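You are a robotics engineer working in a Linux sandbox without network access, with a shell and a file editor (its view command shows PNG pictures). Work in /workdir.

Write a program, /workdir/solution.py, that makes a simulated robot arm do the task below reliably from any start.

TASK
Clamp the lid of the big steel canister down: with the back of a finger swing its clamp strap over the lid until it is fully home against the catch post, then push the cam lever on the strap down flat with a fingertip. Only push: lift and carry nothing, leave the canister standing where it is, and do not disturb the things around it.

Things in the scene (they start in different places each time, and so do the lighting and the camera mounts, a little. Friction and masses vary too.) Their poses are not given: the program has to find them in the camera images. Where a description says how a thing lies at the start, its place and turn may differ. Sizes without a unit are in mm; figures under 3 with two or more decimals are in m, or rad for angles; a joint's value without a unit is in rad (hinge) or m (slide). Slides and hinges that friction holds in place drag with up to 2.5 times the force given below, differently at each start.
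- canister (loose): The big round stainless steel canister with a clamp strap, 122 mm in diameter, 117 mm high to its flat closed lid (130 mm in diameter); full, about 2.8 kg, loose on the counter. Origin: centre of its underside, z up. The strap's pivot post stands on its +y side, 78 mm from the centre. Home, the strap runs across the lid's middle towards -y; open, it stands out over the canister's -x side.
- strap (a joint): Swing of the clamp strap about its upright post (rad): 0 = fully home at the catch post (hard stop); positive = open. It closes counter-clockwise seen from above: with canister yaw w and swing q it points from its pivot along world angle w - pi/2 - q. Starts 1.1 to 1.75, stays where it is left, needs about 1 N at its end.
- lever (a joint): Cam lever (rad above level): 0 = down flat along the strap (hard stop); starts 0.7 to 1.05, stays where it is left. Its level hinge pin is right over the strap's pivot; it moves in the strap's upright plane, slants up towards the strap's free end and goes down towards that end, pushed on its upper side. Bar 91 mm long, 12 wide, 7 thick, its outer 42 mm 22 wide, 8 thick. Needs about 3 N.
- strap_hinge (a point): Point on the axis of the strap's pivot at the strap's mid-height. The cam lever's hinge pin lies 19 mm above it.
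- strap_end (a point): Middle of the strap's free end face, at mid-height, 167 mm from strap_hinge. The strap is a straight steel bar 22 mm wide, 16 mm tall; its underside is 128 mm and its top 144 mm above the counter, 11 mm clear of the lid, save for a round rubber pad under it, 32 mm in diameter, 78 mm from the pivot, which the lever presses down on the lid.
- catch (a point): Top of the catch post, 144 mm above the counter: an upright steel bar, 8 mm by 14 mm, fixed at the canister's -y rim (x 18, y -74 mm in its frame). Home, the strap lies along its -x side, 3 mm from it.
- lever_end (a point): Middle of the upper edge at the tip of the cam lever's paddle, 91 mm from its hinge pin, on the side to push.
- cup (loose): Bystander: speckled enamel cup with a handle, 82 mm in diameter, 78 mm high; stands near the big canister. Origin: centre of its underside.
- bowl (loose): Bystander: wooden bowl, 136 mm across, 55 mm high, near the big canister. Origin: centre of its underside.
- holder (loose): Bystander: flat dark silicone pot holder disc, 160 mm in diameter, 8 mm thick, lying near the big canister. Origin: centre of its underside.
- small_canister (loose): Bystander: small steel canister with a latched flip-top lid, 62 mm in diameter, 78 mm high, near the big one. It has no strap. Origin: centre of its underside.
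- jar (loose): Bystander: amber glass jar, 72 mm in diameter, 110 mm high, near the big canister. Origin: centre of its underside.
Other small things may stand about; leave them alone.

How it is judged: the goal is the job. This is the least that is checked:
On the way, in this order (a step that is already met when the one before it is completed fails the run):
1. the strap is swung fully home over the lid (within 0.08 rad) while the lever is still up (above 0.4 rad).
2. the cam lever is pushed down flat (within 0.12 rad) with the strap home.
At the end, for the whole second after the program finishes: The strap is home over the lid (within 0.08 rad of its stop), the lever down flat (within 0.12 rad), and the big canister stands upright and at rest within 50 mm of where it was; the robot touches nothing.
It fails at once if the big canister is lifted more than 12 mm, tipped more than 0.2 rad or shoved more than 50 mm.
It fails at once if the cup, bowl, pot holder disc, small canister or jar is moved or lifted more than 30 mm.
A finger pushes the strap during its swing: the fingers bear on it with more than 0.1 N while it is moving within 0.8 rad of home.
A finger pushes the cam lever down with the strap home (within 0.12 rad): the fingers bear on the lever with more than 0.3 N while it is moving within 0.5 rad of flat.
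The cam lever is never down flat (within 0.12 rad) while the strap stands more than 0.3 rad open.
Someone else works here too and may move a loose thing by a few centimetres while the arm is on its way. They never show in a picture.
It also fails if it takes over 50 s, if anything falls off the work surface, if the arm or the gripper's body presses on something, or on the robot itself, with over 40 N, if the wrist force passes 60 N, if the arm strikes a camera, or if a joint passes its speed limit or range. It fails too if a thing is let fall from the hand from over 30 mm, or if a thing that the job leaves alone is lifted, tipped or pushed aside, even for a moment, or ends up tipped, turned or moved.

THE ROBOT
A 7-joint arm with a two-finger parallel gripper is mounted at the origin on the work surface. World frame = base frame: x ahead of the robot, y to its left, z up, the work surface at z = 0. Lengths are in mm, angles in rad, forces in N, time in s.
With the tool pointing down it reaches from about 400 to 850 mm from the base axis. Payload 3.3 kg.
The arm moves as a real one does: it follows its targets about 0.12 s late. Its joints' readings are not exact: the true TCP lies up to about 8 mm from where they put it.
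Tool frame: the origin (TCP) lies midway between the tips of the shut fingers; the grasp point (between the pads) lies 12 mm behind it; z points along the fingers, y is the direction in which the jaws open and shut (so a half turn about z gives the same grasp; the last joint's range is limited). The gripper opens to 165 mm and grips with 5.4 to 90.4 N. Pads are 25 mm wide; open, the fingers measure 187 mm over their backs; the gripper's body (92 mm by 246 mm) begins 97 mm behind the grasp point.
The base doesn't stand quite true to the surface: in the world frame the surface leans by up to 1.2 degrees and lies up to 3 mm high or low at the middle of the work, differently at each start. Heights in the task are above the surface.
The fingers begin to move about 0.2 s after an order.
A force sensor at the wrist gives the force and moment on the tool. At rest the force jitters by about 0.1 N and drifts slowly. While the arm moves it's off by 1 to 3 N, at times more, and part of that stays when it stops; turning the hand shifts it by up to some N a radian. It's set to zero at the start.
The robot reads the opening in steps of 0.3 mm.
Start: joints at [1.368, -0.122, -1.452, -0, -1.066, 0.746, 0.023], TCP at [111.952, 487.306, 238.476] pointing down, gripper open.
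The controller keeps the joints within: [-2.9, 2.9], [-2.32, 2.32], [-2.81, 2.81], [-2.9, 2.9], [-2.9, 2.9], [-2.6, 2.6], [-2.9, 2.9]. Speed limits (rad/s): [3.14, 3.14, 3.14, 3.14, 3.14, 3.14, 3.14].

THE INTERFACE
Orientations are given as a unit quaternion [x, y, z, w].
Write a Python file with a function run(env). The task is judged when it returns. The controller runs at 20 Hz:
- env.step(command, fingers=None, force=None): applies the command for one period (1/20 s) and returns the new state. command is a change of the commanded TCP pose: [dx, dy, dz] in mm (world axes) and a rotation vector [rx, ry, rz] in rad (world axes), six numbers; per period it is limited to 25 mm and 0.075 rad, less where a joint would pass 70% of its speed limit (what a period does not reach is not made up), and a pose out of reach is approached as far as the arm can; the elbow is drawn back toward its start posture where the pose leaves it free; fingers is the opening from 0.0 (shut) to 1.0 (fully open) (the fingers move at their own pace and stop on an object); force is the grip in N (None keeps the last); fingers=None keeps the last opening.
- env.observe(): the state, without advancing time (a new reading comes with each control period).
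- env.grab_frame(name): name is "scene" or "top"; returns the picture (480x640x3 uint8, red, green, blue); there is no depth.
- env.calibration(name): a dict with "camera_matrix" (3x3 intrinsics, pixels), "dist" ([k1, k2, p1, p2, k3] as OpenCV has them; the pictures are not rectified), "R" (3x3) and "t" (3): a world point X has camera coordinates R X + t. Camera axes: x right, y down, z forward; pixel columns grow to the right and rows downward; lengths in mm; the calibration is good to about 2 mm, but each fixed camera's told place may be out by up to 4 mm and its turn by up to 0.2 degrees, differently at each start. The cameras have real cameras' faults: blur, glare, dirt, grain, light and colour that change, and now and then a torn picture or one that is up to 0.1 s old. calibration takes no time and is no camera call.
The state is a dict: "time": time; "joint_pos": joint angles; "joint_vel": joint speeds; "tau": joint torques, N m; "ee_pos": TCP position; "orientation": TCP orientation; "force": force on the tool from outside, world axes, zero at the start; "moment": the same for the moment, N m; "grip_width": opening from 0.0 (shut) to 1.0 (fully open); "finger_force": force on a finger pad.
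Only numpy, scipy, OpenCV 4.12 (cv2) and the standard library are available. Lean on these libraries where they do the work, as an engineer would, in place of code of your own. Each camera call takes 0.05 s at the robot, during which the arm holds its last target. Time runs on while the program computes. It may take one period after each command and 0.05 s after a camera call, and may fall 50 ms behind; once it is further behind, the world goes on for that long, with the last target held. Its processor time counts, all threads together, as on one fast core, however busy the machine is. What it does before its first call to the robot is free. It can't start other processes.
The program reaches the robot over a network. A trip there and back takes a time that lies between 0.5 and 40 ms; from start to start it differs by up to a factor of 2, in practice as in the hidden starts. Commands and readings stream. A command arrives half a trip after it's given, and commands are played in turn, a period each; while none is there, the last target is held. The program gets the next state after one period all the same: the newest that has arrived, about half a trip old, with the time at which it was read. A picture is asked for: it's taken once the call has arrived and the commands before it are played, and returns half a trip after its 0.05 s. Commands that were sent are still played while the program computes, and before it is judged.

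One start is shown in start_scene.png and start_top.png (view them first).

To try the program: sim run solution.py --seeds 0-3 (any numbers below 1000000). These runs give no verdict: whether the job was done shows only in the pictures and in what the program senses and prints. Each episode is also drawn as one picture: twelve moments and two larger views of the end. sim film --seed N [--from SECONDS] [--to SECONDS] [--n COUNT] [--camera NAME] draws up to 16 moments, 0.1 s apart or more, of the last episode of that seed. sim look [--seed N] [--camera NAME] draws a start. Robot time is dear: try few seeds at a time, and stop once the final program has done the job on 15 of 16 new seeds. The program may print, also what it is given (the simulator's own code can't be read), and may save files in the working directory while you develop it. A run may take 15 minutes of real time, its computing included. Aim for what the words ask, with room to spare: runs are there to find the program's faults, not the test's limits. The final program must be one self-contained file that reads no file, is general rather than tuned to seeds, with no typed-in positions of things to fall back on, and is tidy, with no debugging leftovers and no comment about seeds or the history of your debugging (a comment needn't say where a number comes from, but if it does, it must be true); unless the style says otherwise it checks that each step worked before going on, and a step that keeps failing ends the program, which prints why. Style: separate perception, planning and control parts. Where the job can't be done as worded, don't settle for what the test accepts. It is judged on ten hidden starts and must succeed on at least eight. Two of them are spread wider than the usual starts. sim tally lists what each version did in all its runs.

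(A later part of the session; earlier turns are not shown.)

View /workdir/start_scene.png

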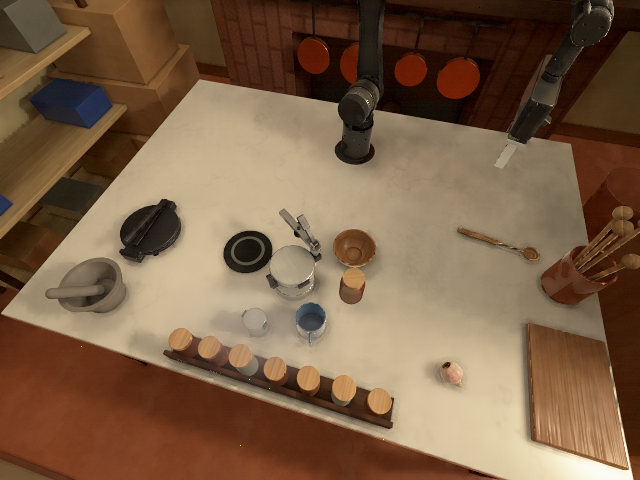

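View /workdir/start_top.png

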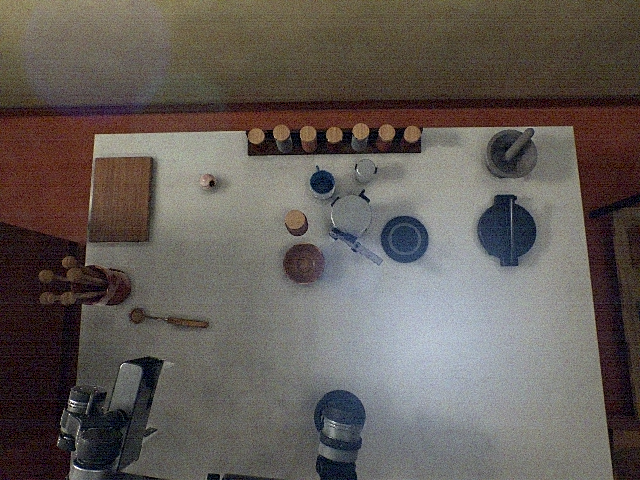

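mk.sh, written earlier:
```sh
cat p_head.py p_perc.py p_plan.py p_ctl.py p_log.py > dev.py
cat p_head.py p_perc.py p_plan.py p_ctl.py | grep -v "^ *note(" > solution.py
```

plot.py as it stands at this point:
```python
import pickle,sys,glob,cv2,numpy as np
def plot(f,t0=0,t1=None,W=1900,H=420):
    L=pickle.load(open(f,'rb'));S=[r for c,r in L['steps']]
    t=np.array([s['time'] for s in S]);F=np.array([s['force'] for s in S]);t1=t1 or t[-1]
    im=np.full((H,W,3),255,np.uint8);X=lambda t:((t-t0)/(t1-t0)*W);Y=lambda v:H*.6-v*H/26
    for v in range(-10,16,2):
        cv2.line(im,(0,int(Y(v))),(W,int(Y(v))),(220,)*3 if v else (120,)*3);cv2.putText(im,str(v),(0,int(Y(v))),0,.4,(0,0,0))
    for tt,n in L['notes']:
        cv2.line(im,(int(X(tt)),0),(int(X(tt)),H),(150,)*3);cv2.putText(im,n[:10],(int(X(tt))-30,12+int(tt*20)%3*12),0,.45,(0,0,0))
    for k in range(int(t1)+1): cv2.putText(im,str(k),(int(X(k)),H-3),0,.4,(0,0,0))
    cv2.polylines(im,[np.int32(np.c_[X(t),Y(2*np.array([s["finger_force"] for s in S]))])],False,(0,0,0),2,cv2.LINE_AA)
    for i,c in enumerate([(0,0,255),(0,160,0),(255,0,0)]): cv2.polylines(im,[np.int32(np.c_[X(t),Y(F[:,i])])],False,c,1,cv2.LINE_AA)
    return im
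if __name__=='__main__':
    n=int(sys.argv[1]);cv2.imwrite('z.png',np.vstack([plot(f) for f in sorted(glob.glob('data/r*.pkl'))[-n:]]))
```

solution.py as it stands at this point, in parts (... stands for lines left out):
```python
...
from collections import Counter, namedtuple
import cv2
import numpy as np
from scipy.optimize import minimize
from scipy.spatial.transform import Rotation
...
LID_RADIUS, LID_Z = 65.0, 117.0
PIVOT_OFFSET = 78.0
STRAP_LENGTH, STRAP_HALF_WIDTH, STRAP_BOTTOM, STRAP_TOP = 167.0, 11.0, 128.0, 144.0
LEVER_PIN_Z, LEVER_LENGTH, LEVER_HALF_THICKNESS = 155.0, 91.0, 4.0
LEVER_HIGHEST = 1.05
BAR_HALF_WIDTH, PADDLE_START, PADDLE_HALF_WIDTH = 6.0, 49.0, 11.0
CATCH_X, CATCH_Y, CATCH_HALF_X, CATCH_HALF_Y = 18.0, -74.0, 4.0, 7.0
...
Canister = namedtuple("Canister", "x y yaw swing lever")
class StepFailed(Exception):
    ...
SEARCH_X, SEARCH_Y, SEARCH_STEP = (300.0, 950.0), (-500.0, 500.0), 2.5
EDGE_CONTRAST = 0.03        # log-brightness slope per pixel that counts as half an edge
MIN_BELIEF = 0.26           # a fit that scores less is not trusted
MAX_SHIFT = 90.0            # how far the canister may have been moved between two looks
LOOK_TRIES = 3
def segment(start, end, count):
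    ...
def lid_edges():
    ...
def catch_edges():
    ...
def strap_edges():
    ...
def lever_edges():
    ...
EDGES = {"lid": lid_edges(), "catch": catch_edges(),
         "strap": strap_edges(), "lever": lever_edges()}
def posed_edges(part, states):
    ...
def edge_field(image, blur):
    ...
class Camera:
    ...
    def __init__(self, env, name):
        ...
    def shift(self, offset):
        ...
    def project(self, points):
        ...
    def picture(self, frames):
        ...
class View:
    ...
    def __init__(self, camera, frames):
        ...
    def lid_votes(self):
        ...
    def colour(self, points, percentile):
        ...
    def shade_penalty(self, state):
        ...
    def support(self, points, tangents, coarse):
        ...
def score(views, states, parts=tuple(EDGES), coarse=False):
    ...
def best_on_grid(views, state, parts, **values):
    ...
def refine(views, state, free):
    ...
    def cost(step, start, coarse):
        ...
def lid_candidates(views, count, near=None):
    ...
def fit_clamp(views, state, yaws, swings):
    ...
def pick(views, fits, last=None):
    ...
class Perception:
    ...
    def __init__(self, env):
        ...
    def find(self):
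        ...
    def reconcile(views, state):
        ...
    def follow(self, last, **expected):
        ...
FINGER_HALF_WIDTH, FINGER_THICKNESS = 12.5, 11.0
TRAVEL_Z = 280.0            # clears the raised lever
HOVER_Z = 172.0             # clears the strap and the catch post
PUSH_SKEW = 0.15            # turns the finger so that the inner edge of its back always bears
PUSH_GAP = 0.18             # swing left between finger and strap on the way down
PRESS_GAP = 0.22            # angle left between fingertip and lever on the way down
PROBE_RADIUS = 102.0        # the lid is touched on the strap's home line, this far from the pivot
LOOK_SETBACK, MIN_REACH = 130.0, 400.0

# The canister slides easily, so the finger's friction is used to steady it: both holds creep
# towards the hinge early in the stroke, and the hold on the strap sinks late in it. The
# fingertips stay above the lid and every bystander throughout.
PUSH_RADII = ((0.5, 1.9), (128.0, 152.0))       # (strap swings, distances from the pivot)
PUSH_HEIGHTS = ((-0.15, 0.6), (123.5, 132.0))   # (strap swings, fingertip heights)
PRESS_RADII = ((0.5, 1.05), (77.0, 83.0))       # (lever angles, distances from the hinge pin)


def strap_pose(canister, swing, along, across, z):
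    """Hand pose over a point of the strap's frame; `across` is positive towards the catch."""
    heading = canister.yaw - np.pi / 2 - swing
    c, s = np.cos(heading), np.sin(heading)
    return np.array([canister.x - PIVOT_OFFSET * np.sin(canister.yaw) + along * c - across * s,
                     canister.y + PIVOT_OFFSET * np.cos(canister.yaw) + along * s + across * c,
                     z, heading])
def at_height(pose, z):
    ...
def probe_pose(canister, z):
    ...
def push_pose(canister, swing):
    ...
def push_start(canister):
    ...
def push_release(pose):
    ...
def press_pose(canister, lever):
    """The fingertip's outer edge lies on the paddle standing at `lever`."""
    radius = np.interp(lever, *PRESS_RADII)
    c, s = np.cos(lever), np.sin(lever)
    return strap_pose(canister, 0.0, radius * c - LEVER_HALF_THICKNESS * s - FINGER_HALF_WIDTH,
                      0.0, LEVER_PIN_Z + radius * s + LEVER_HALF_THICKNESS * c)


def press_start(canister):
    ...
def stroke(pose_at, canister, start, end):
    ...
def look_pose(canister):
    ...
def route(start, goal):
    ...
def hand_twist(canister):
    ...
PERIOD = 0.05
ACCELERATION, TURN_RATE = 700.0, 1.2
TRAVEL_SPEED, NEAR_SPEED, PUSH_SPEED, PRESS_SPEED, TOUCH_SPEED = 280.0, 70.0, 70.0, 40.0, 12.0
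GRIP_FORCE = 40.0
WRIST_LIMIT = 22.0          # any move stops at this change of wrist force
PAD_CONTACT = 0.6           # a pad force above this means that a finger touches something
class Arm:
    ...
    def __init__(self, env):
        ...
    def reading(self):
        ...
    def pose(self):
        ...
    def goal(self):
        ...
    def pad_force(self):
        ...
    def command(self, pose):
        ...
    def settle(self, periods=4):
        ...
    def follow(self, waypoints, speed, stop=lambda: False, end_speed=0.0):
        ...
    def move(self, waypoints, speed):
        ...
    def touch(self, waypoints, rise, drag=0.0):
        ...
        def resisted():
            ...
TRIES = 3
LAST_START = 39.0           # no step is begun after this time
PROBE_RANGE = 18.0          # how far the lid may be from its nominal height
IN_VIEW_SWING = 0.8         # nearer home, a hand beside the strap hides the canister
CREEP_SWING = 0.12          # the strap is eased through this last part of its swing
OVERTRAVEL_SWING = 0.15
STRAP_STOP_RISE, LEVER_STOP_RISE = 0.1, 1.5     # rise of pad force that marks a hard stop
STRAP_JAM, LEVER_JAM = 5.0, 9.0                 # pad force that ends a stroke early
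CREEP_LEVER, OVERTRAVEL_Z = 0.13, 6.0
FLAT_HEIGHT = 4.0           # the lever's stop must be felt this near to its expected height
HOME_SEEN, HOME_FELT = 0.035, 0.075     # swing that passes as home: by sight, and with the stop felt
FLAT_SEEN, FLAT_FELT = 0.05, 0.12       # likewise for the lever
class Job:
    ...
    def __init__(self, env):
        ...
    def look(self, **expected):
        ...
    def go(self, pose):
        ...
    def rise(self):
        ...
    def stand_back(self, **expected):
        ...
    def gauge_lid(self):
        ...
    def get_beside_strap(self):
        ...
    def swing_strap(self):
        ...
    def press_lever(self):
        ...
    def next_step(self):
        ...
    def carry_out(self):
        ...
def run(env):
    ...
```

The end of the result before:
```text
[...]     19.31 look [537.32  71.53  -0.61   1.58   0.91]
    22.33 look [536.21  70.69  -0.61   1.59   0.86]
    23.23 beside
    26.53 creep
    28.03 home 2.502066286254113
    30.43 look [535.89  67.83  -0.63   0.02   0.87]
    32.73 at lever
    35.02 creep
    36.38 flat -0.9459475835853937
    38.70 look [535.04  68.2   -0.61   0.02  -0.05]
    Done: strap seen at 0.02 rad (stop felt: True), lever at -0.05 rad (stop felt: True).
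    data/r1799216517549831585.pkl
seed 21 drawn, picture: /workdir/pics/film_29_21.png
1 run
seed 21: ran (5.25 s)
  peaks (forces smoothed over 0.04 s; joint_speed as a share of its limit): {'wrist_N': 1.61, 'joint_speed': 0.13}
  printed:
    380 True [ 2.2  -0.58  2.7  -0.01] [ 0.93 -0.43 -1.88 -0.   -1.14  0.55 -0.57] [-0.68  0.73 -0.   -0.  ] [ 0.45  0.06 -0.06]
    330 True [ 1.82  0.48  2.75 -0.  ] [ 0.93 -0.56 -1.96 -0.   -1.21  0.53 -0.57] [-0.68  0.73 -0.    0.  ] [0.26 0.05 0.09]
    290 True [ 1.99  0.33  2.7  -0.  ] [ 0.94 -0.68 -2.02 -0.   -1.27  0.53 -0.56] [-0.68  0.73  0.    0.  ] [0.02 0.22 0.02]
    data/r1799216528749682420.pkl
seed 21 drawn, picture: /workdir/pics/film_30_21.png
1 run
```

```bash
cd /workdir; python3 - <<'E'
s=open('p_plan.py').read()
s=s.replace('''    c, s = np.cos(lever), np.sin(lever)
    return strap_pose(canister, 0.0, radius * c - LEVER_HALF_THICKNESS * s - FINGER_HALF_WIDTH,
                      0.0, LEVER''','''    across = np.interp(lever, *PRESS_DRIFT)
    c, s = np.cos(lever), np.sin(lever)
    return strap_pose(canister, 0.0, radius * c - LEVER_HALF_THICKNESS * s - FINGER_HALF_WIDTH,
                      across, LEVER''')
s=s.replace('''the hinge pin)
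''','''the hinge pin)
# The fingertip also drifts towards the catch as it presses, which keeps the strap on its stop.
PRESS_DRIFT = ((0.0, 1.05), (3.0, -1.0))        # (lever angles, offsets towards the catch)
''')
open('p_plan.py','w').write(s)
E
cat > diffs.py <<'E'
import pickle,glob,cv2,numpy as np
T=[]
for f in sorted(glob.glob('data/r*.pkl'))[1:]:
    L=pickle.load(open(f,'rb'))
    if len(L['frames'])<20: continue
    g=[cv2.cvtColor(np.mean([x[2] for x in fr],0).astype(np.float32),cv2.COLOR_RGB2GRAY) for fr in (L['frames'][:3],L['frames'][-3:])]
    g=[x[170:370,200:450]/np.median(x[170:370,200:450])*170 for x in g]
    T.append(cv2.resize(np.clip(np.dstack([g[0],g[0],g[1]]),0,255).astype(np.uint8),None,fx=2,fy=2))
T=T[-12:];cv2.imwrite('z.png',np.vstack([np.hstack(T[i:i+4]) for i in range(0,12,4)]))
E
python3 diffs.py; sh mk.sh; cat solution.py
```

View /workdir/z.png

```text
"""Clamp the big canister's lid: swing the strap home, then press the cam lever flat.

Perception fits an edge model of the canister to the two fixed cameras, planning turns
that fit into hand poses, and control follows them while watching the wrist force.
Lengths are in mm, angles in rad, forces in N, times in s.
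"""
from collections import Counter, namedtuple

import cv2
import numpy as np
from scipy.optimize import minimize
from scipy.spatial.transform import Rotation

# The canister, in its own frame.
LID_RADIUS, LID_Z = 65.0, 117.0
PIVOT_OFFSET = 78.0
STRAP_LENGTH, STRAP_HALF_WIDTH, STRAP_BOTTOM, STRAP_TOP = 167.0, 11.0, 128.0, 144.0
LEVER_PIN_Z, LEVER_LENGTH, LEVER_HALF_THICKNESS = 155.0, 91.0, 4.0
LEVER_HIGHEST = 1.05
BAR_HALF_WIDTH, PADDLE_START, PADDLE_HALF_WIDTH = 6.0, 49.0, 11.0
CATCH_X, CATCH_Y, CATCH_HALF_X, CATCH_HALF_Y = 18.0, -74.0, 4.0, 7.0

# The canister's place on the counter, its yaw, and the strap's and lever's joint values.
Canister = namedtuple("Canister", "x y yaw swing lever")


class StepFailed(Exception):
    """A step did not work; the message says why."""


# ---------------------------------------------------------------- perception

SEARCH_X, SEARCH_Y, SEARCH_STEP = (300.0, 950.0), (-500.0, 500.0), 2.5
EDGE_CONTRAST = 0.03        # log-brightness slope per pixel that counts as half an edge
MIN_BELIEF = 0.26           # a fit that scores less is not trusted
MAX_SHIFT = 90.0            # how far the canister may have been moved between two looks
LOOK_TRIES = 3


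def segment(start, end, count):
    """Rows of (point, unit tangent) spread along a straight edge."""
    start, end = np.array(start, float), np.array(end, float)
    points = start + np.outer((np.arange(count) + 0.5) / count, end - start)
    tangent = (end - start) / np.linalg.norm(end - start)
    return np.hstack([points, np.tile(tangent, (count, 1))])


def lid_edges():
    angle = np.linspace(0, 2 * np.pi, 48, endpoint=False)
    c, s, one = np.cos(angle), np.sin(angle), np.ones_like(angle)
    return np.column_stack([LID_RADIUS * c, LID_RADIUS * s, LID_Z * one, -s, c, 0 * one])


def catch_edges():
    corners = [(CATCH_X + i * CATCH_HALF_X, CATCH_Y + j * CATCH_HALF_Y)
               for i, j in ((-1, -1), (1, -1), (1, 1), (-1, 1))]
    posts = [segment((*a, LID_Z), (*a, STRAP_TOP), 3) for a in corners]
    top = [segment((*a, STRAP_TOP), (*b, STRAP_TOP), 2)
           for a, b in zip(corners, corners[1:] + corners[:1])]
    return np.vstack(posts + top)


def strap_edges():
    """In the strap's frame: origin on the pivot axis, x towards the free end."""
    w, end = STRAP_HALF_WIDTH, STRAP_LENGTH
    sides = [segment((25, y, STRAP_TOP), (end, y, STRAP_TOP), 18) for y in (-w, w)]
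    lower = [segment((95, y, STRAP_BOTTOM), (end, y, STRAP_BOTTOM), 4) for y in (-w, w)]
    return np.vstack(sides + lower + [segment((end, -w, STRAP_TOP), (end, w, STRAP_TOP), 8)])


def lever_edges():
    """In the lever's frame: origin on the hinge pin, x towards the tip."""
    b, p, z = BAR_HALF_WIDTH, PADDLE_HALF_WIDTH, LEVER_HALF_THICKNESS
    bar = [segment((18, y, z), (PADDLE_START, y, z), 4) for y in (-b, b)]
    paddle = [segment((PADDLE_START, y, z), (LEVER_LENGTH, y, z), 7) for y in (-p, p)]
    tip = segment((LEVER_LENGTH, -p, z), (LEVER_LENGTH, p, z), 6)
    return np.vstack(bar + paddle + [tip])


EDGES = {"lid": lid_edges(), "catch": catch_edges(),
         "strap": strap_edges(), "lever": lever_edges()}


def posed_edges(part, states):
    """World points and tangents, each (states, samples, 3), of a part's edges."""
    x, y, yaw, swing, lever = np.atleast_2d(states).T
    origin = np.column_stack([x, y, 0 * x])
    heading, pitch = yaw, 0 * yaw
    if part in ("strap", "lever"):
        origin = origin + PIVOT_OFFSET * np.column_stack([-np.sin(yaw), np.cos(yaw), 0 * yaw])
        heading = yaw - np.pi / 2 - swing
    if part == "lever":
        origin, pitch = origin + [0, 0, LEVER_PIN_Z], -lever
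    axes = Rotation.from_euler("ZY", np.column_stack([heading, pitch])).as_matrix()
    axes = axes.transpose(0, 2, 1)
    return EDGES[part][:, :3] @ axes + origin[:, None], EDGES[part][:, 3:] @ axes


def edge_field(image, blur):
    """Per pixel, the doubled angle of the edge normal as a vector whose length saturates at 1."""
    level = np.log(image + 12.0)
    gx = cv2.Scharr(level, cv2.CV_32F, 1, 0, scale=1 / 32)
    gy = cv2.Scharr(level, cv2.CV_32F, 0, 1, scale=1 / 32)
    mean = np.full((1, 3), 1 / 3, np.float32)
    xx, yy, xy = (cv2.transform(product, mean) for product in (gx * gx, gy * gy, gx * gy))
    slope = np.sqrt(xx + yy) + 1e-6
    gain = 1 / (slope * (slope + EDGE_CONTRAST))
    return cv2.GaussianBlur(cv2.merge([(xx - yy) * gain, 2 * xy * gain]), (0, 0), blur)


class Camera:
    """A fixed camera: its geometry and its undistorted, de-noised pictures."""

    def __init__(self, env, name):
        self.env, self.name = env, name
        calibration = env.calibration(name)
        matrix, rotation, shift, dist = (np.asarray(calibration[key], float)
                                         for key in ("camera_matrix", "R", "t", "dist"))
        self.projection = matrix @ np.column_stack([rotation, shift])
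        self.maps = cv2.initUndistortRectifyMap(matrix, dist, None, matrix, (640, 480), cv2.CV_32FC1)

    def shift(self, offset):
        """Correct the calibration: show each world point where point + offset was shown."""
        self.projection[:, 3] += self.projection[:, :3] @ offset

    def project(self, points):
        image = points @ self.projection[:, :3].T + self.projection[:, 3]
        return image[..., :2] / image[..., 2:]

    def picture(self, frames):
        total = sum(self.env.grab_frame(self.name).astype(np.float32) for _ in range(frames))
        return cv2.remap(total / frames, *self.maps, cv2.INTER_LINEAR)


class View:
    """One camera's picture, scored against the canister's edge model."""

    def __init__(self, camera, frames):
        self.camera = camera
        self.image = camera.picture(frames)
        self.fine = edge_field(self.image, 0.6)
        self.coarse = cv2.GaussianBlur(self.fine, (0, 0), 1.0)

    def lid_votes(self):
        """How well a lid-sized ring fits at each cell of the search area (rows y, columns x)."""
        grid = np.array([[SEARCH_STEP, 0, SEARCH_X[0]], [0, SEARCH_STEP, SEARCH_Y[0]],
                         [0, 0, LID_Z], [0, 0, 1]])
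        size = [int(np.ptp(span) / SEARCH_STEP) for span in (SEARCH_X, SEARCH_Y)]
        plan = cv2.warpPerspective(self.image, self.camera.projection @ grid, size,
                                   flags=cv2.INTER_LINEAR | cv2.WARP_INVERSE_MAP)
        field = edge_field(plan, 1.0)
        v, u = np.mgrid[-30:31, -30:31]
        ring = np.exp(-0.5 * (np.hypot(u, v) - LID_RADIUS / SEARCH_STEP) ** 2)
        ring, normal = ring / ring.sum(), 2 * np.arctan2(v, u)
        return (cv2.filter2D(field[..., 0], -1, ring * np.cos(normal))
                + cv2.filter2D(field[..., 1], -1, ring * np.sin(normal)))

    def colour(self, points, percentile):
        pixels = self.camera.project(points)[None].astype(np.float32)
        return np.percentile(cv2.remap(self.image, pixels, None, cv2.INTER_LINEAR)[0], percentile, axis=0)

    def shade_penalty(self, state):
        """Marks down a fit whose lid is not bright steel or whose catch post is not dark."""
        rim, centre = EDGES["lid"][:, :3], np.array([state.x, state.y, 0])
        counter = self.colour(centre + rim * [4, 4, 0], 70) + 1
        lid = self.colour(centre + np.vstack([rim * [k, k, 1] for k in (0.3, 0.55, 0.8)]), 70) / counter
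        catch = self.colour(posed_edges("catch", state)[0][0], 30) / counter
        return (np.interp(lid.min(), (0.2, 0.6), (0.2, 0.0))
                + np.interp(catch.mean(), (0.55, 0.9), (0.0, 0.1)))

    def support(self, points, tangents, coarse):
        """Agreement, -1 to 1, of the picture with each model edge sample."""
        pixel = self.camera.project(points)
        along = self.camera.project(points + tangents) - pixel
        field = cv2.remap(self.coarse if coarse else self.fine,
                          pixel.astype(np.float32), None, cv2.INTER_LINEAR)
        du, dv = along[..., 0], along[..., 1]
        return ((dv * dv - du * du) * field[..., 0] - 2 * du * dv * field[..., 1]) / (
            du * du + dv * dv + 0.005)


def score(views, states, parts=tuple(EDGES), coarse=False):
    """Mean edge support of each state over the given parts and views."""
    points, tangents = (np.concatenate(block, axis=1)
                        for block in zip(*(posed_edges(part, states) for part in parts)))
    return np.mean([view.support(points, tangents, coarse).mean(axis=1) for view in views], axis=0)


def best_on_grid(views, state, parts, **values):
    """The state with the named fields set to their best-scoring combination of values."""
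    grid = np.meshgrid(*values.values())
    states = np.tile(np.array(state, float), (grid[0].size, 1))
    for name, column in zip(values, grid):
        states[:, Canister._fields.index(name)] = column.ravel()
    return Canister(*states[np.argmax(score(views, states, parts, coarse=True))])


def refine(views, state, free):
    """Climb to the nearest best fit, changing only the named fields."""
    unit = np.array(Canister(2.0, 2.0, 0.03, 0.03, 0.05))
    basis = np.diag(unit)[[Canister._fields.index(name) for name in free]]
    basis[:, 3] += basis[:, 2]      # a change of yaw leaves the strap's heading alone
    probes = 0.15 * np.vstack([np.zeros(len(free)), np.eye(len(free)), -np.eye(len(free))])

    def cost(step, start, coarse):
        value = -100 * score(views, start + (step + probes) @ basis, coarse=coarse)
        return value[0], (value[1:1 + len(free)] - value[1 + len(free):]) / 0.3

    state = np.array(state)
    for coarse in (True, False):
        result = minimize(cost, np.zeros(len(free)), args=(state, coarse), jac=True,
                          method="L-BFGS-B", bounds=[(-5, 5)] * len(free),
                          options={"maxfun": 25, "ftol": 1e-4})
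        state = state + result.x @ basis
    return Canister(*state)


def lid_candidates(views, count, near=None):
    """The places where the views together best show a lid-sized ring."""
    votes = sum(view.lid_votes() for view in views)
    rows, columns = np.nonzero(votes == cv2.dilate(votes, np.ones((7, 7))))
    places = np.column_stack([SEARCH_X[0] + SEARCH_STEP * columns, SEARCH_Y[0] + SEARCH_STEP * rows])
    places = places[np.argsort(-votes[rows, columns])]
    if near is not None:
        places = places[np.linalg.norm(places - near, axis=1) < MAX_SHIFT]
    return places[:count]


def fit_clamp(views, state, yaws, swings):
    """Given the lid's place, search for the yaw and both joints, then refine everything."""
    state = best_on_grid(views, state, ("strap", "catch"), yaw=yaws, swing=swings)
    state = best_on_grid(views, state, ("lever",), lever=np.arange(0, 1.2, 0.04))
    return refine(views, state, Canister._fields)


def pick(views, fits, last=None):
    """The most believable fit, or None. A fit near `last` is slightly preferred."""
    belief = score(views, fits) - [np.mean([view.shade_penalty(fit) for view in views]) for fit in fits]
    ranking = belief.copy()
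    if last is not None:
        ranking -= np.interp([np.hypot(fit.x - last.x, fit.y - last.y) for fit in fits], (10, 30), (0, 0.03))
    best = np.argmax(ranking)
    return fits[best] if belief[best] > MIN_BELIEF else None


class Perception:
    """Finds the canister with both cameras and then follows it with the scene camera."""

    def __init__(self, env):
        self.scene, self.top = Camera(env, "scene"), Camera(env, "top")

    def find(self):
        yaws, swings = np.arange(-np.pi, np.pi, 0.07), np.arange(0.8, 2.1, 0.05)
        for _ in range(LOOK_TRIES):
            views = [View(self.scene, 3), View(self.top, 5)]
            fit = pick(views, [fit_clamp(views, Canister(x, y, 0, 0, 0), yaws, swings)
                               for x, y in lid_candidates(views, 6)])
            if fit is not None:
                return self.reconcile(views, fit)
        raise StepFailed("the canister was not found in the pictures")

    @staticmethod
    def reconcile(views, state):
        """Bring the two cameras into agreement, trusting the overhead one more for x and y."""
        places = np.array([refine([view], state, ("x", "y"))[:2] for view in views])
        agreed = np.average(places, axis=0, weights=(1, 2))
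        for view, place in zip(views, places):
            view.camera.shift(np.append(place - agreed, 0))
        return refine(views, state._replace(x=agreed[0], y=agreed[1]), Canister._fields)

    def follow(self, last, **expected):
        """Measure the canister afresh, allowing for its having been moved since `last`.

        `expected` names the joint values that a push was meant to bring about.
        """
        guess = last._replace(**expected)
        yaws = last.yaw + np.arange(-0.6, 0.61, 0.05)
        swings = np.arange(max(guess.swing - 0.2, 0), last.swing + 0.25, 0.05)
        for _ in range(LOOK_TRIES):
            views = [View(self.scene, 3)]
            places = [last[:2], *lid_candidates(views, 5, last[:2])]
            fits = [fit_clamp(views, last._replace(x=x, y=y), yaws, swings) for x, y in places]
            fit = pick(views, fits + [refine(views, guess, Canister._fields)], last)
            if fit is not None:
                return fit
        raise StepFailed("lost sight of the canister")


# ---------------------------------------------------------------- planning
# A hand pose is (x, y, z, heading): the shut fingers point down, z is the height of their tips
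# above the counter, and heading is the world angle of the pads' width. The heading runs
# along the strap, so that the back of a finger faces the strap's side.

FINGER_HALF_WIDTH, FINGER_THICKNESS = 12.5, 11.0
TRAVEL_Z = 280.0            # clears the raised lever
HOVER_Z = 172.0             # clears the strap and the catch post
PUSH_SKEW = 0.15            # turns the finger so that the inner edge of its back always bears
PUSH_GAP = 0.18             # swing left between finger and strap on the way down
PRESS_GAP = 0.22            # angle left between fingertip and lever on the way down
PROBE_RADIUS = 102.0        # the lid is touched on the strap's home line, this far from the pivot
LOOK_SETBACK, MIN_REACH = 130.0, 400.0

# The canister slides easily, so the finger's friction is used to steady it: both holds creep
# towards the hinge early in the stroke, and the hold on the strap sinks late in it. The
# fingertips stay above the lid and every bystander throughout.
PUSH_RADII = ((0.5, 1.9), (128.0, 152.0))       # (strap swings, distances from the pivot)
PUSH_HEIGHTS = ((-0.15, 0.6), (123.5, 132.0))   # (strap swings, fingertip heights)
PRESS_RADII = ((0.5, 1.05), (77.0, 83.0))       # (lever angles, distances from the hinge pin)
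# The fingertip also drifts towards the catch as it presses, which keeps the strap on its stop.
PRESS_DRIFT = ((0.0, 1.05), (3.0, -1.0))        # (lever angles, offsets towards the catch)


def strap_pose(canister, swing, along, across, z):
    """Hand pose over a point of the strap's frame; `across` is positive towards the catch."""
    heading = canister.yaw - np.pi / 2 - swing
    c, s = np.cos(heading), np.sin(heading)
    return np.array([canister.x - PIVOT_OFFSET * np.sin(canister.yaw) + along * c - across * s,
                     canister.y + PIVOT_OFFSET * np.cos(canister.yaw) + along * s + across * c,
                     z, heading])


def at_height(pose, z):
    return np.array([pose[0], pose[1], z, pose[3]])


def probe_pose(canister, z):
    return strap_pose(canister, 0.0, PROBE_RADIUS, 0.0, z)


def push_pose(canister, swing):
    """The back of a finger lies against the strap standing at `swing`."""
    across = STRAP_HALF_WIDTH + FINGER_THICKNESS + FINGER_HALF_WIDTH * np.sin(PUSH_SKEW)
    pose = strap_pose(canister, swing, np.interp(swing, *PUSH_RADII), -across,
                      np.interp(swing, *PUSH_HEIGHTS))
    return pose - [0, 0, 0, PUSH_SKEW]


def push_start(canister):
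    return push_pose(canister, canister.swing + PUSH_GAP)


def push_release(pose):
    """A little way back from the strap, so that the finger rises without rubbing it."""
    return pose + 8.0 * np.array([np.sin(pose[3]), -np.cos(pose[3]), 0, 0])


def press_pose(canister, lever):
    """The fingertip's outer edge lies on the paddle standing at `lever`."""
    radius = np.interp(lever, *PRESS_RADII)
    across = np.interp(lever, *PRESS_DRIFT)
    c, s = np.cos(lever), np.sin(lever)
    return strap_pose(canister, 0.0, radius * c - LEVER_HALF_THICKNESS * s - FINGER_HALF_WIDTH,
                      across, LEVER_PIN_Z + radius * s + LEVER_HALF_THICKNESS * c)


def press_start(canister):
    """Clear of any raised lever, since a single camera judges the lever's angle poorly."""
    return max(canister.lever, LEVER_HIGHEST) + PRESS_GAP


def stroke(pose_at, canister, start, end):
    """Waypoints that carry a joint from `start` to `end`."""
    return [pose_at(canister, value) for value in np.linspace(start, end, 30)]


def look_pose(canister):
    """Set back towards the base, out of the scene camera's view of the canister."""
    pose = probe_pose(canister, TRAVEL_Z)
    reach = np.hypot(*pose[:2])
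    pose[:2] *= max(reach - LOOK_SETBACK, MIN_REACH) / reach
    return pose


def route(start, goal):
    """Up to travel height, round the base rather than past it, and down to the goal."""
    ends = [(np.hypot(x, y), np.arctan2(y, x), heading) for x, y, _, heading in (start, goal)]
    return [np.array([reach * np.cos(bearing), reach * np.sin(bearing), TRAVEL_Z, heading])
            for reach, bearing, heading in np.linspace(*ends, 12)] + [goal]


def hand_twist(canister):
    """The half turns of the hand that keep the wrist nearest mid-range over the whole swing."""
    inward = np.arctan2(canister.y, canister.x) - np.pi
    mid_heading = push_pose(canister, canister.swing / 2)[3]
    return np.pi * np.round((inward - mid_heading) / np.pi)


# ---------------------------------------------------------------- control

PERIOD = 0.05
ACCELERATION, TURN_RATE = 700.0, 1.2
TRAVEL_SPEED, NEAR_SPEED, PUSH_SPEED, PRESS_SPEED, TOUCH_SPEED = 280.0, 70.0, 70.0, 40.0, 12.0
GRIP_FORCE = 40.0
WRIST_LIMIT = 22.0          # any move stops at this change of wrist force
PAD_CONTACT = 0.6           # a pad force above this means that a finger touches something


class Arm:
    """Streams hand poses to the robot, fingers shut, and watches the forces."""

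    def __init__(self, env):
        self.env = env
        self.state = env.observe()
        self.offset = np.zeros(4)   # the arm's own reading minus the planner's pose
        self.target = self.reading()

    def reading(self):
        """TCP and angle of the tool's x axis, the latter unwrapped about the way to the base."""
        x, y, z = self.state["ee_pos"]
        axis = Rotation.from_quat(self.state["orientation"]).apply([1, 0, 0])
        inward = np.arctan2(y, x) - np.pi
        turn = (np.arctan2(axis[1], axis[0]) - inward + np.pi) % (2 * np.pi) - np.pi
        return np.array([x, y, z, inward + turn])

    def pose(self):
        return self.reading() - self.offset

    def goal(self):
        """The pose last commanded."""
        return self.target - self.offset

    def pad_force(self):
        return self.state["finger_force"]

    def command(self, pose):
        """Make `pose` the target for one period."""
        dx, dy, dz, turn = change = pose + self.offset - self.target
        self.state = self.env.step([dx, dy, dz, 0, 0, turn], fingers=0.0, force=GRIP_FORCE)
        self.target = self.target + change

    def settle(self, periods=4):
        for _ in range(periods):
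            self.command(self.goal())

    def follow(self, waypoints, speed, stop=lambda: False, end_speed=0.0):
        """Move through the waypoints. True if stop() or the wrist force cut the move short."""
        path = np.vstack([self.goal(), waypoints])
        steps = np.diff(path, axis=0)
        lengths = np.maximum(np.linalg.norm(steps[:, :3], axis=1), np.abs(steps[:, 3]) * speed / TURN_RATE)
        distance = np.append(0, np.cumsum(lengths))
        rest = np.array(self.state["force"])
        done, rate = 0.0, 0.0
        while done < distance[-1]:
            braking = np.sqrt(end_speed ** 2 + ACCELERATION * (distance[-1] - done))
            rate = min(speed, rate + ACCELERATION * PERIOD, braking)
            done += rate * PERIOD
            self.command(np.array([np.interp(done, distance, column) for column in path.T]))
            if stop() or np.linalg.norm(self.state["force"] - rest) > WRIST_LIMIT:
                self.command(self.pose())   # take back the target's lead over the arm
                return True
        return False

    def move(self, waypoints, speed):
        """Move through free space. False if the hand met something or fell short."""
        if self.follow(waypoints, speed, lambda: self.pad_force() > PAD_CONTACT):
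            return False
        self.settle()
        if np.linalg.norm(self.reading() - self.target) > 5.0:
            self.settle()
            self.target = self.reading()
            self.follow(waypoints[-1:], NEAR_SPEED, lambda: self.pad_force() > PAD_CONTACT)
            self.settle()
        return np.linalg.norm(self.pose() - waypoints[-1]) < 8.0

    def touch(self, waypoints, rise, drag=0.0):
        """Creep on until the pad force rises above its recent level and `drag` by `rise`.

        Returns the pose there, or None.
        """
        forces, poses = [], []

        def resisted():
            forces.append(self.pad_force())
            poses.append(self.pose())
            return len(forces) > 4 and forces[-1] > max(np.median(forces[-16:-2]), drag) + rise

        return poses[-1] if self.follow(waypoints, TOUCH_SPEED, resisted, TOUCH_SPEED) else None


# ---------------------------------------------------------------- the job

TRIES = 3
LAST_START = 39.0           # no step is begun after this time
PROBE_RANGE = 18.0          # how far the lid may be from its nominal height
IN_VIEW_SWING = 0.8         # nearer home, a hand beside the strap hides the canister
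CREEP_SWING = 0.12          # the strap is eased through this last part of its swing
OVERTRAVEL_SWING = 0.15
STRAP_STOP_RISE, LEVER_STOP_RISE = 0.1, 1.5     # rise of pad force that marks a hard stop
STRAP_JAM, LEVER_JAM = 5.0, 9.0                 # pad force that ends a stroke early
CREEP_LEVER, OVERTRAVEL_Z = 0.13, 6.0
FLAT_HEIGHT = 4.0           # the lever's stop must be felt this near to its expected height
HOME_SEEN, HOME_FELT = 0.035, 0.075     # swing that passes as home: by sight, and with the stop felt
FLAT_SEEN, FLAT_FELT = 0.05, 0.12       # likewise for the lever


class Job:
    """The steps of the task, each checked before the next."""

    def __init__(self, env):
        self.arm, self.eyes = Arm(env), Perception(env)
        self.arm.settle(1)
        self.canister = self.eyes.find()
        self.arm.offset[3] = hand_twist(self.canister)
        self.gauged = self.home_felt = self.flat_felt = False
        self.strap_drag = self.lever_drag = 0.0     # pad force needed to keep each joint moving

    def look(self, **expected):
        self.canister = self.eyes.follow(self.canister, **expected)

    def go(self, pose):
        return self.arm.move(route(self.arm.goal(), pose), TRAVEL_SPEED)

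    def rise(self):
        self.arm.follow([at_height(self.arm.goal(), TRAVEL_Z)], TRAVEL_SPEED, end_speed=NEAR_SPEED)

    def stand_back(self, **expected):
        self.rise()
        if not self.go(look_pose(self.canister)):
            raise StepFailed("the arm could not stand back to look")
        self.look(**expected)

    def gauge_lid(self):
        """Touch the lid to learn the height of the counter as the arm reads it."""
        arm = self.arm
        self.stand_back()
        if (self.go(probe_pose(self.canister, HOVER_Z))
                and arm.move([probe_pose(self.canister, LID_Z + PROBE_RANGE)], NEAR_SPEED)):
            contact = arm.touch([probe_pose(self.canister, LID_Z - PROBE_RANGE)], PAD_CONTACT)
            if contact is not None:
                arm.offset[2] += contact[2] - LID_Z
                self.gauged = True
        self.rise()

    def get_beside_strap(self):
        """Lower the finger on the strap's open side, after a last look from just above."""
        for _ in range(TRIES):
            planned = push_start(self.canister)
            if not self.go(at_height(planned, HOVER_Z)):
                return False
            if self.canister.swing > IN_VIEW_SWING:
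                self.look()
            start = push_start(self.canister)
            if np.linalg.norm(start - planned) < 25.0:
                return self.arm.move([at_height(start, HOVER_Z), start], NEAR_SPEED)
        return False

    def swing_strap(self):
        """Sweep the strap round with the back of a finger and ease it on to its stop."""
        arm = self.arm
        self.home_felt = False
        if self.get_beside_strap():
            canister = self.canister
            jammed = arm.follow(stroke(push_pose, canister, canister.swing + PUSH_GAP, CREEP_SWING),
                                PUSH_SPEED, lambda: arm.pad_force() > STRAP_JAM, TOUCH_SPEED)
            if not jammed:
                self.strap_drag = self.strap_drag or 0.9 * arm.pad_force()
                stop = arm.touch(stroke(push_pose, canister, CREEP_SWING, -OVERTRAVEL_SWING),
                                 STRAP_STOP_RISE, self.strap_drag)
                if stop is not None:
                    self.home_felt, self.canister = True, canister._replace(swing=0.0)
            arm.follow([push_release(arm.goal())], NEAR_SPEED)
        self.stand_back(swing=0.0)

    def press_lever(self):
        """Carry the lever down its arc with the fingertips and ease it on to its stop."""
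        arm, canister = self.arm, self.canister
        self.flat_felt = False
        start, flat = press_start(canister), press_pose(canister, 0.0)
        if (self.go(at_height(press_pose(canister, start), TRAVEL_Z))
                and arm.move([press_pose(canister, start)], NEAR_SPEED)):
            jammed = arm.follow(stroke(press_pose, canister, start, CREEP_LEVER),
                                PRESS_SPEED, lambda: arm.pad_force() > LEVER_JAM, TOUCH_SPEED)
            if not jammed:
                self.lever_drag = self.lever_drag or 0.9 * arm.pad_force()
                stop = arm.touch([flat, at_height(flat, flat[2] - OVERTRAVEL_Z)],
                                 LEVER_STOP_RISE, self.lever_drag)
                self.flat_felt = stop is not None and abs(stop[2] - flat[2]) < FLAT_HEIGHT
        self.stand_back(lever=0.0)

    def next_step(self):
        """The first step that has not yet worked and what its failure means, or None."""
        if not self.gauged:
            return self.gauge_lid, "the lid was not felt where it was seen"
        if self.canister.swing > (HOME_FELT if self.home_felt else HOME_SEEN):
            return self.swing_strap, "the strap is not home"
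        if self.canister.lever > (FLAT_FELT if self.flat_felt else FLAT_SEEN):
            return self.press_lever, "the lever is not down flat"
        return None

    def carry_out(self):
        tries = Counter()
        for step, failure in iter(self.next_step, None):
            if tries[step] == TRIES:
                raise StepFailed(f"{failure} after {TRIES} tries")
            if self.arm.state["time"] > LAST_START:
                raise StepFailed(f"{failure} and time has run out")
            tries[step] += 1
            step()


def run(env):
    try:
        job = Job(env)
        job.carry_out()
    except StepFailed as failure:
        print(f"Stopped: {failure}.")
    else:
        print(f"Done: strap seen at {job.canister.swing:.2f} rad (stop felt: {job.home_felt}), "
              f"lever at {job.canister.lever:.2f} rad (stop felt: {job.flat_felt}).")
```

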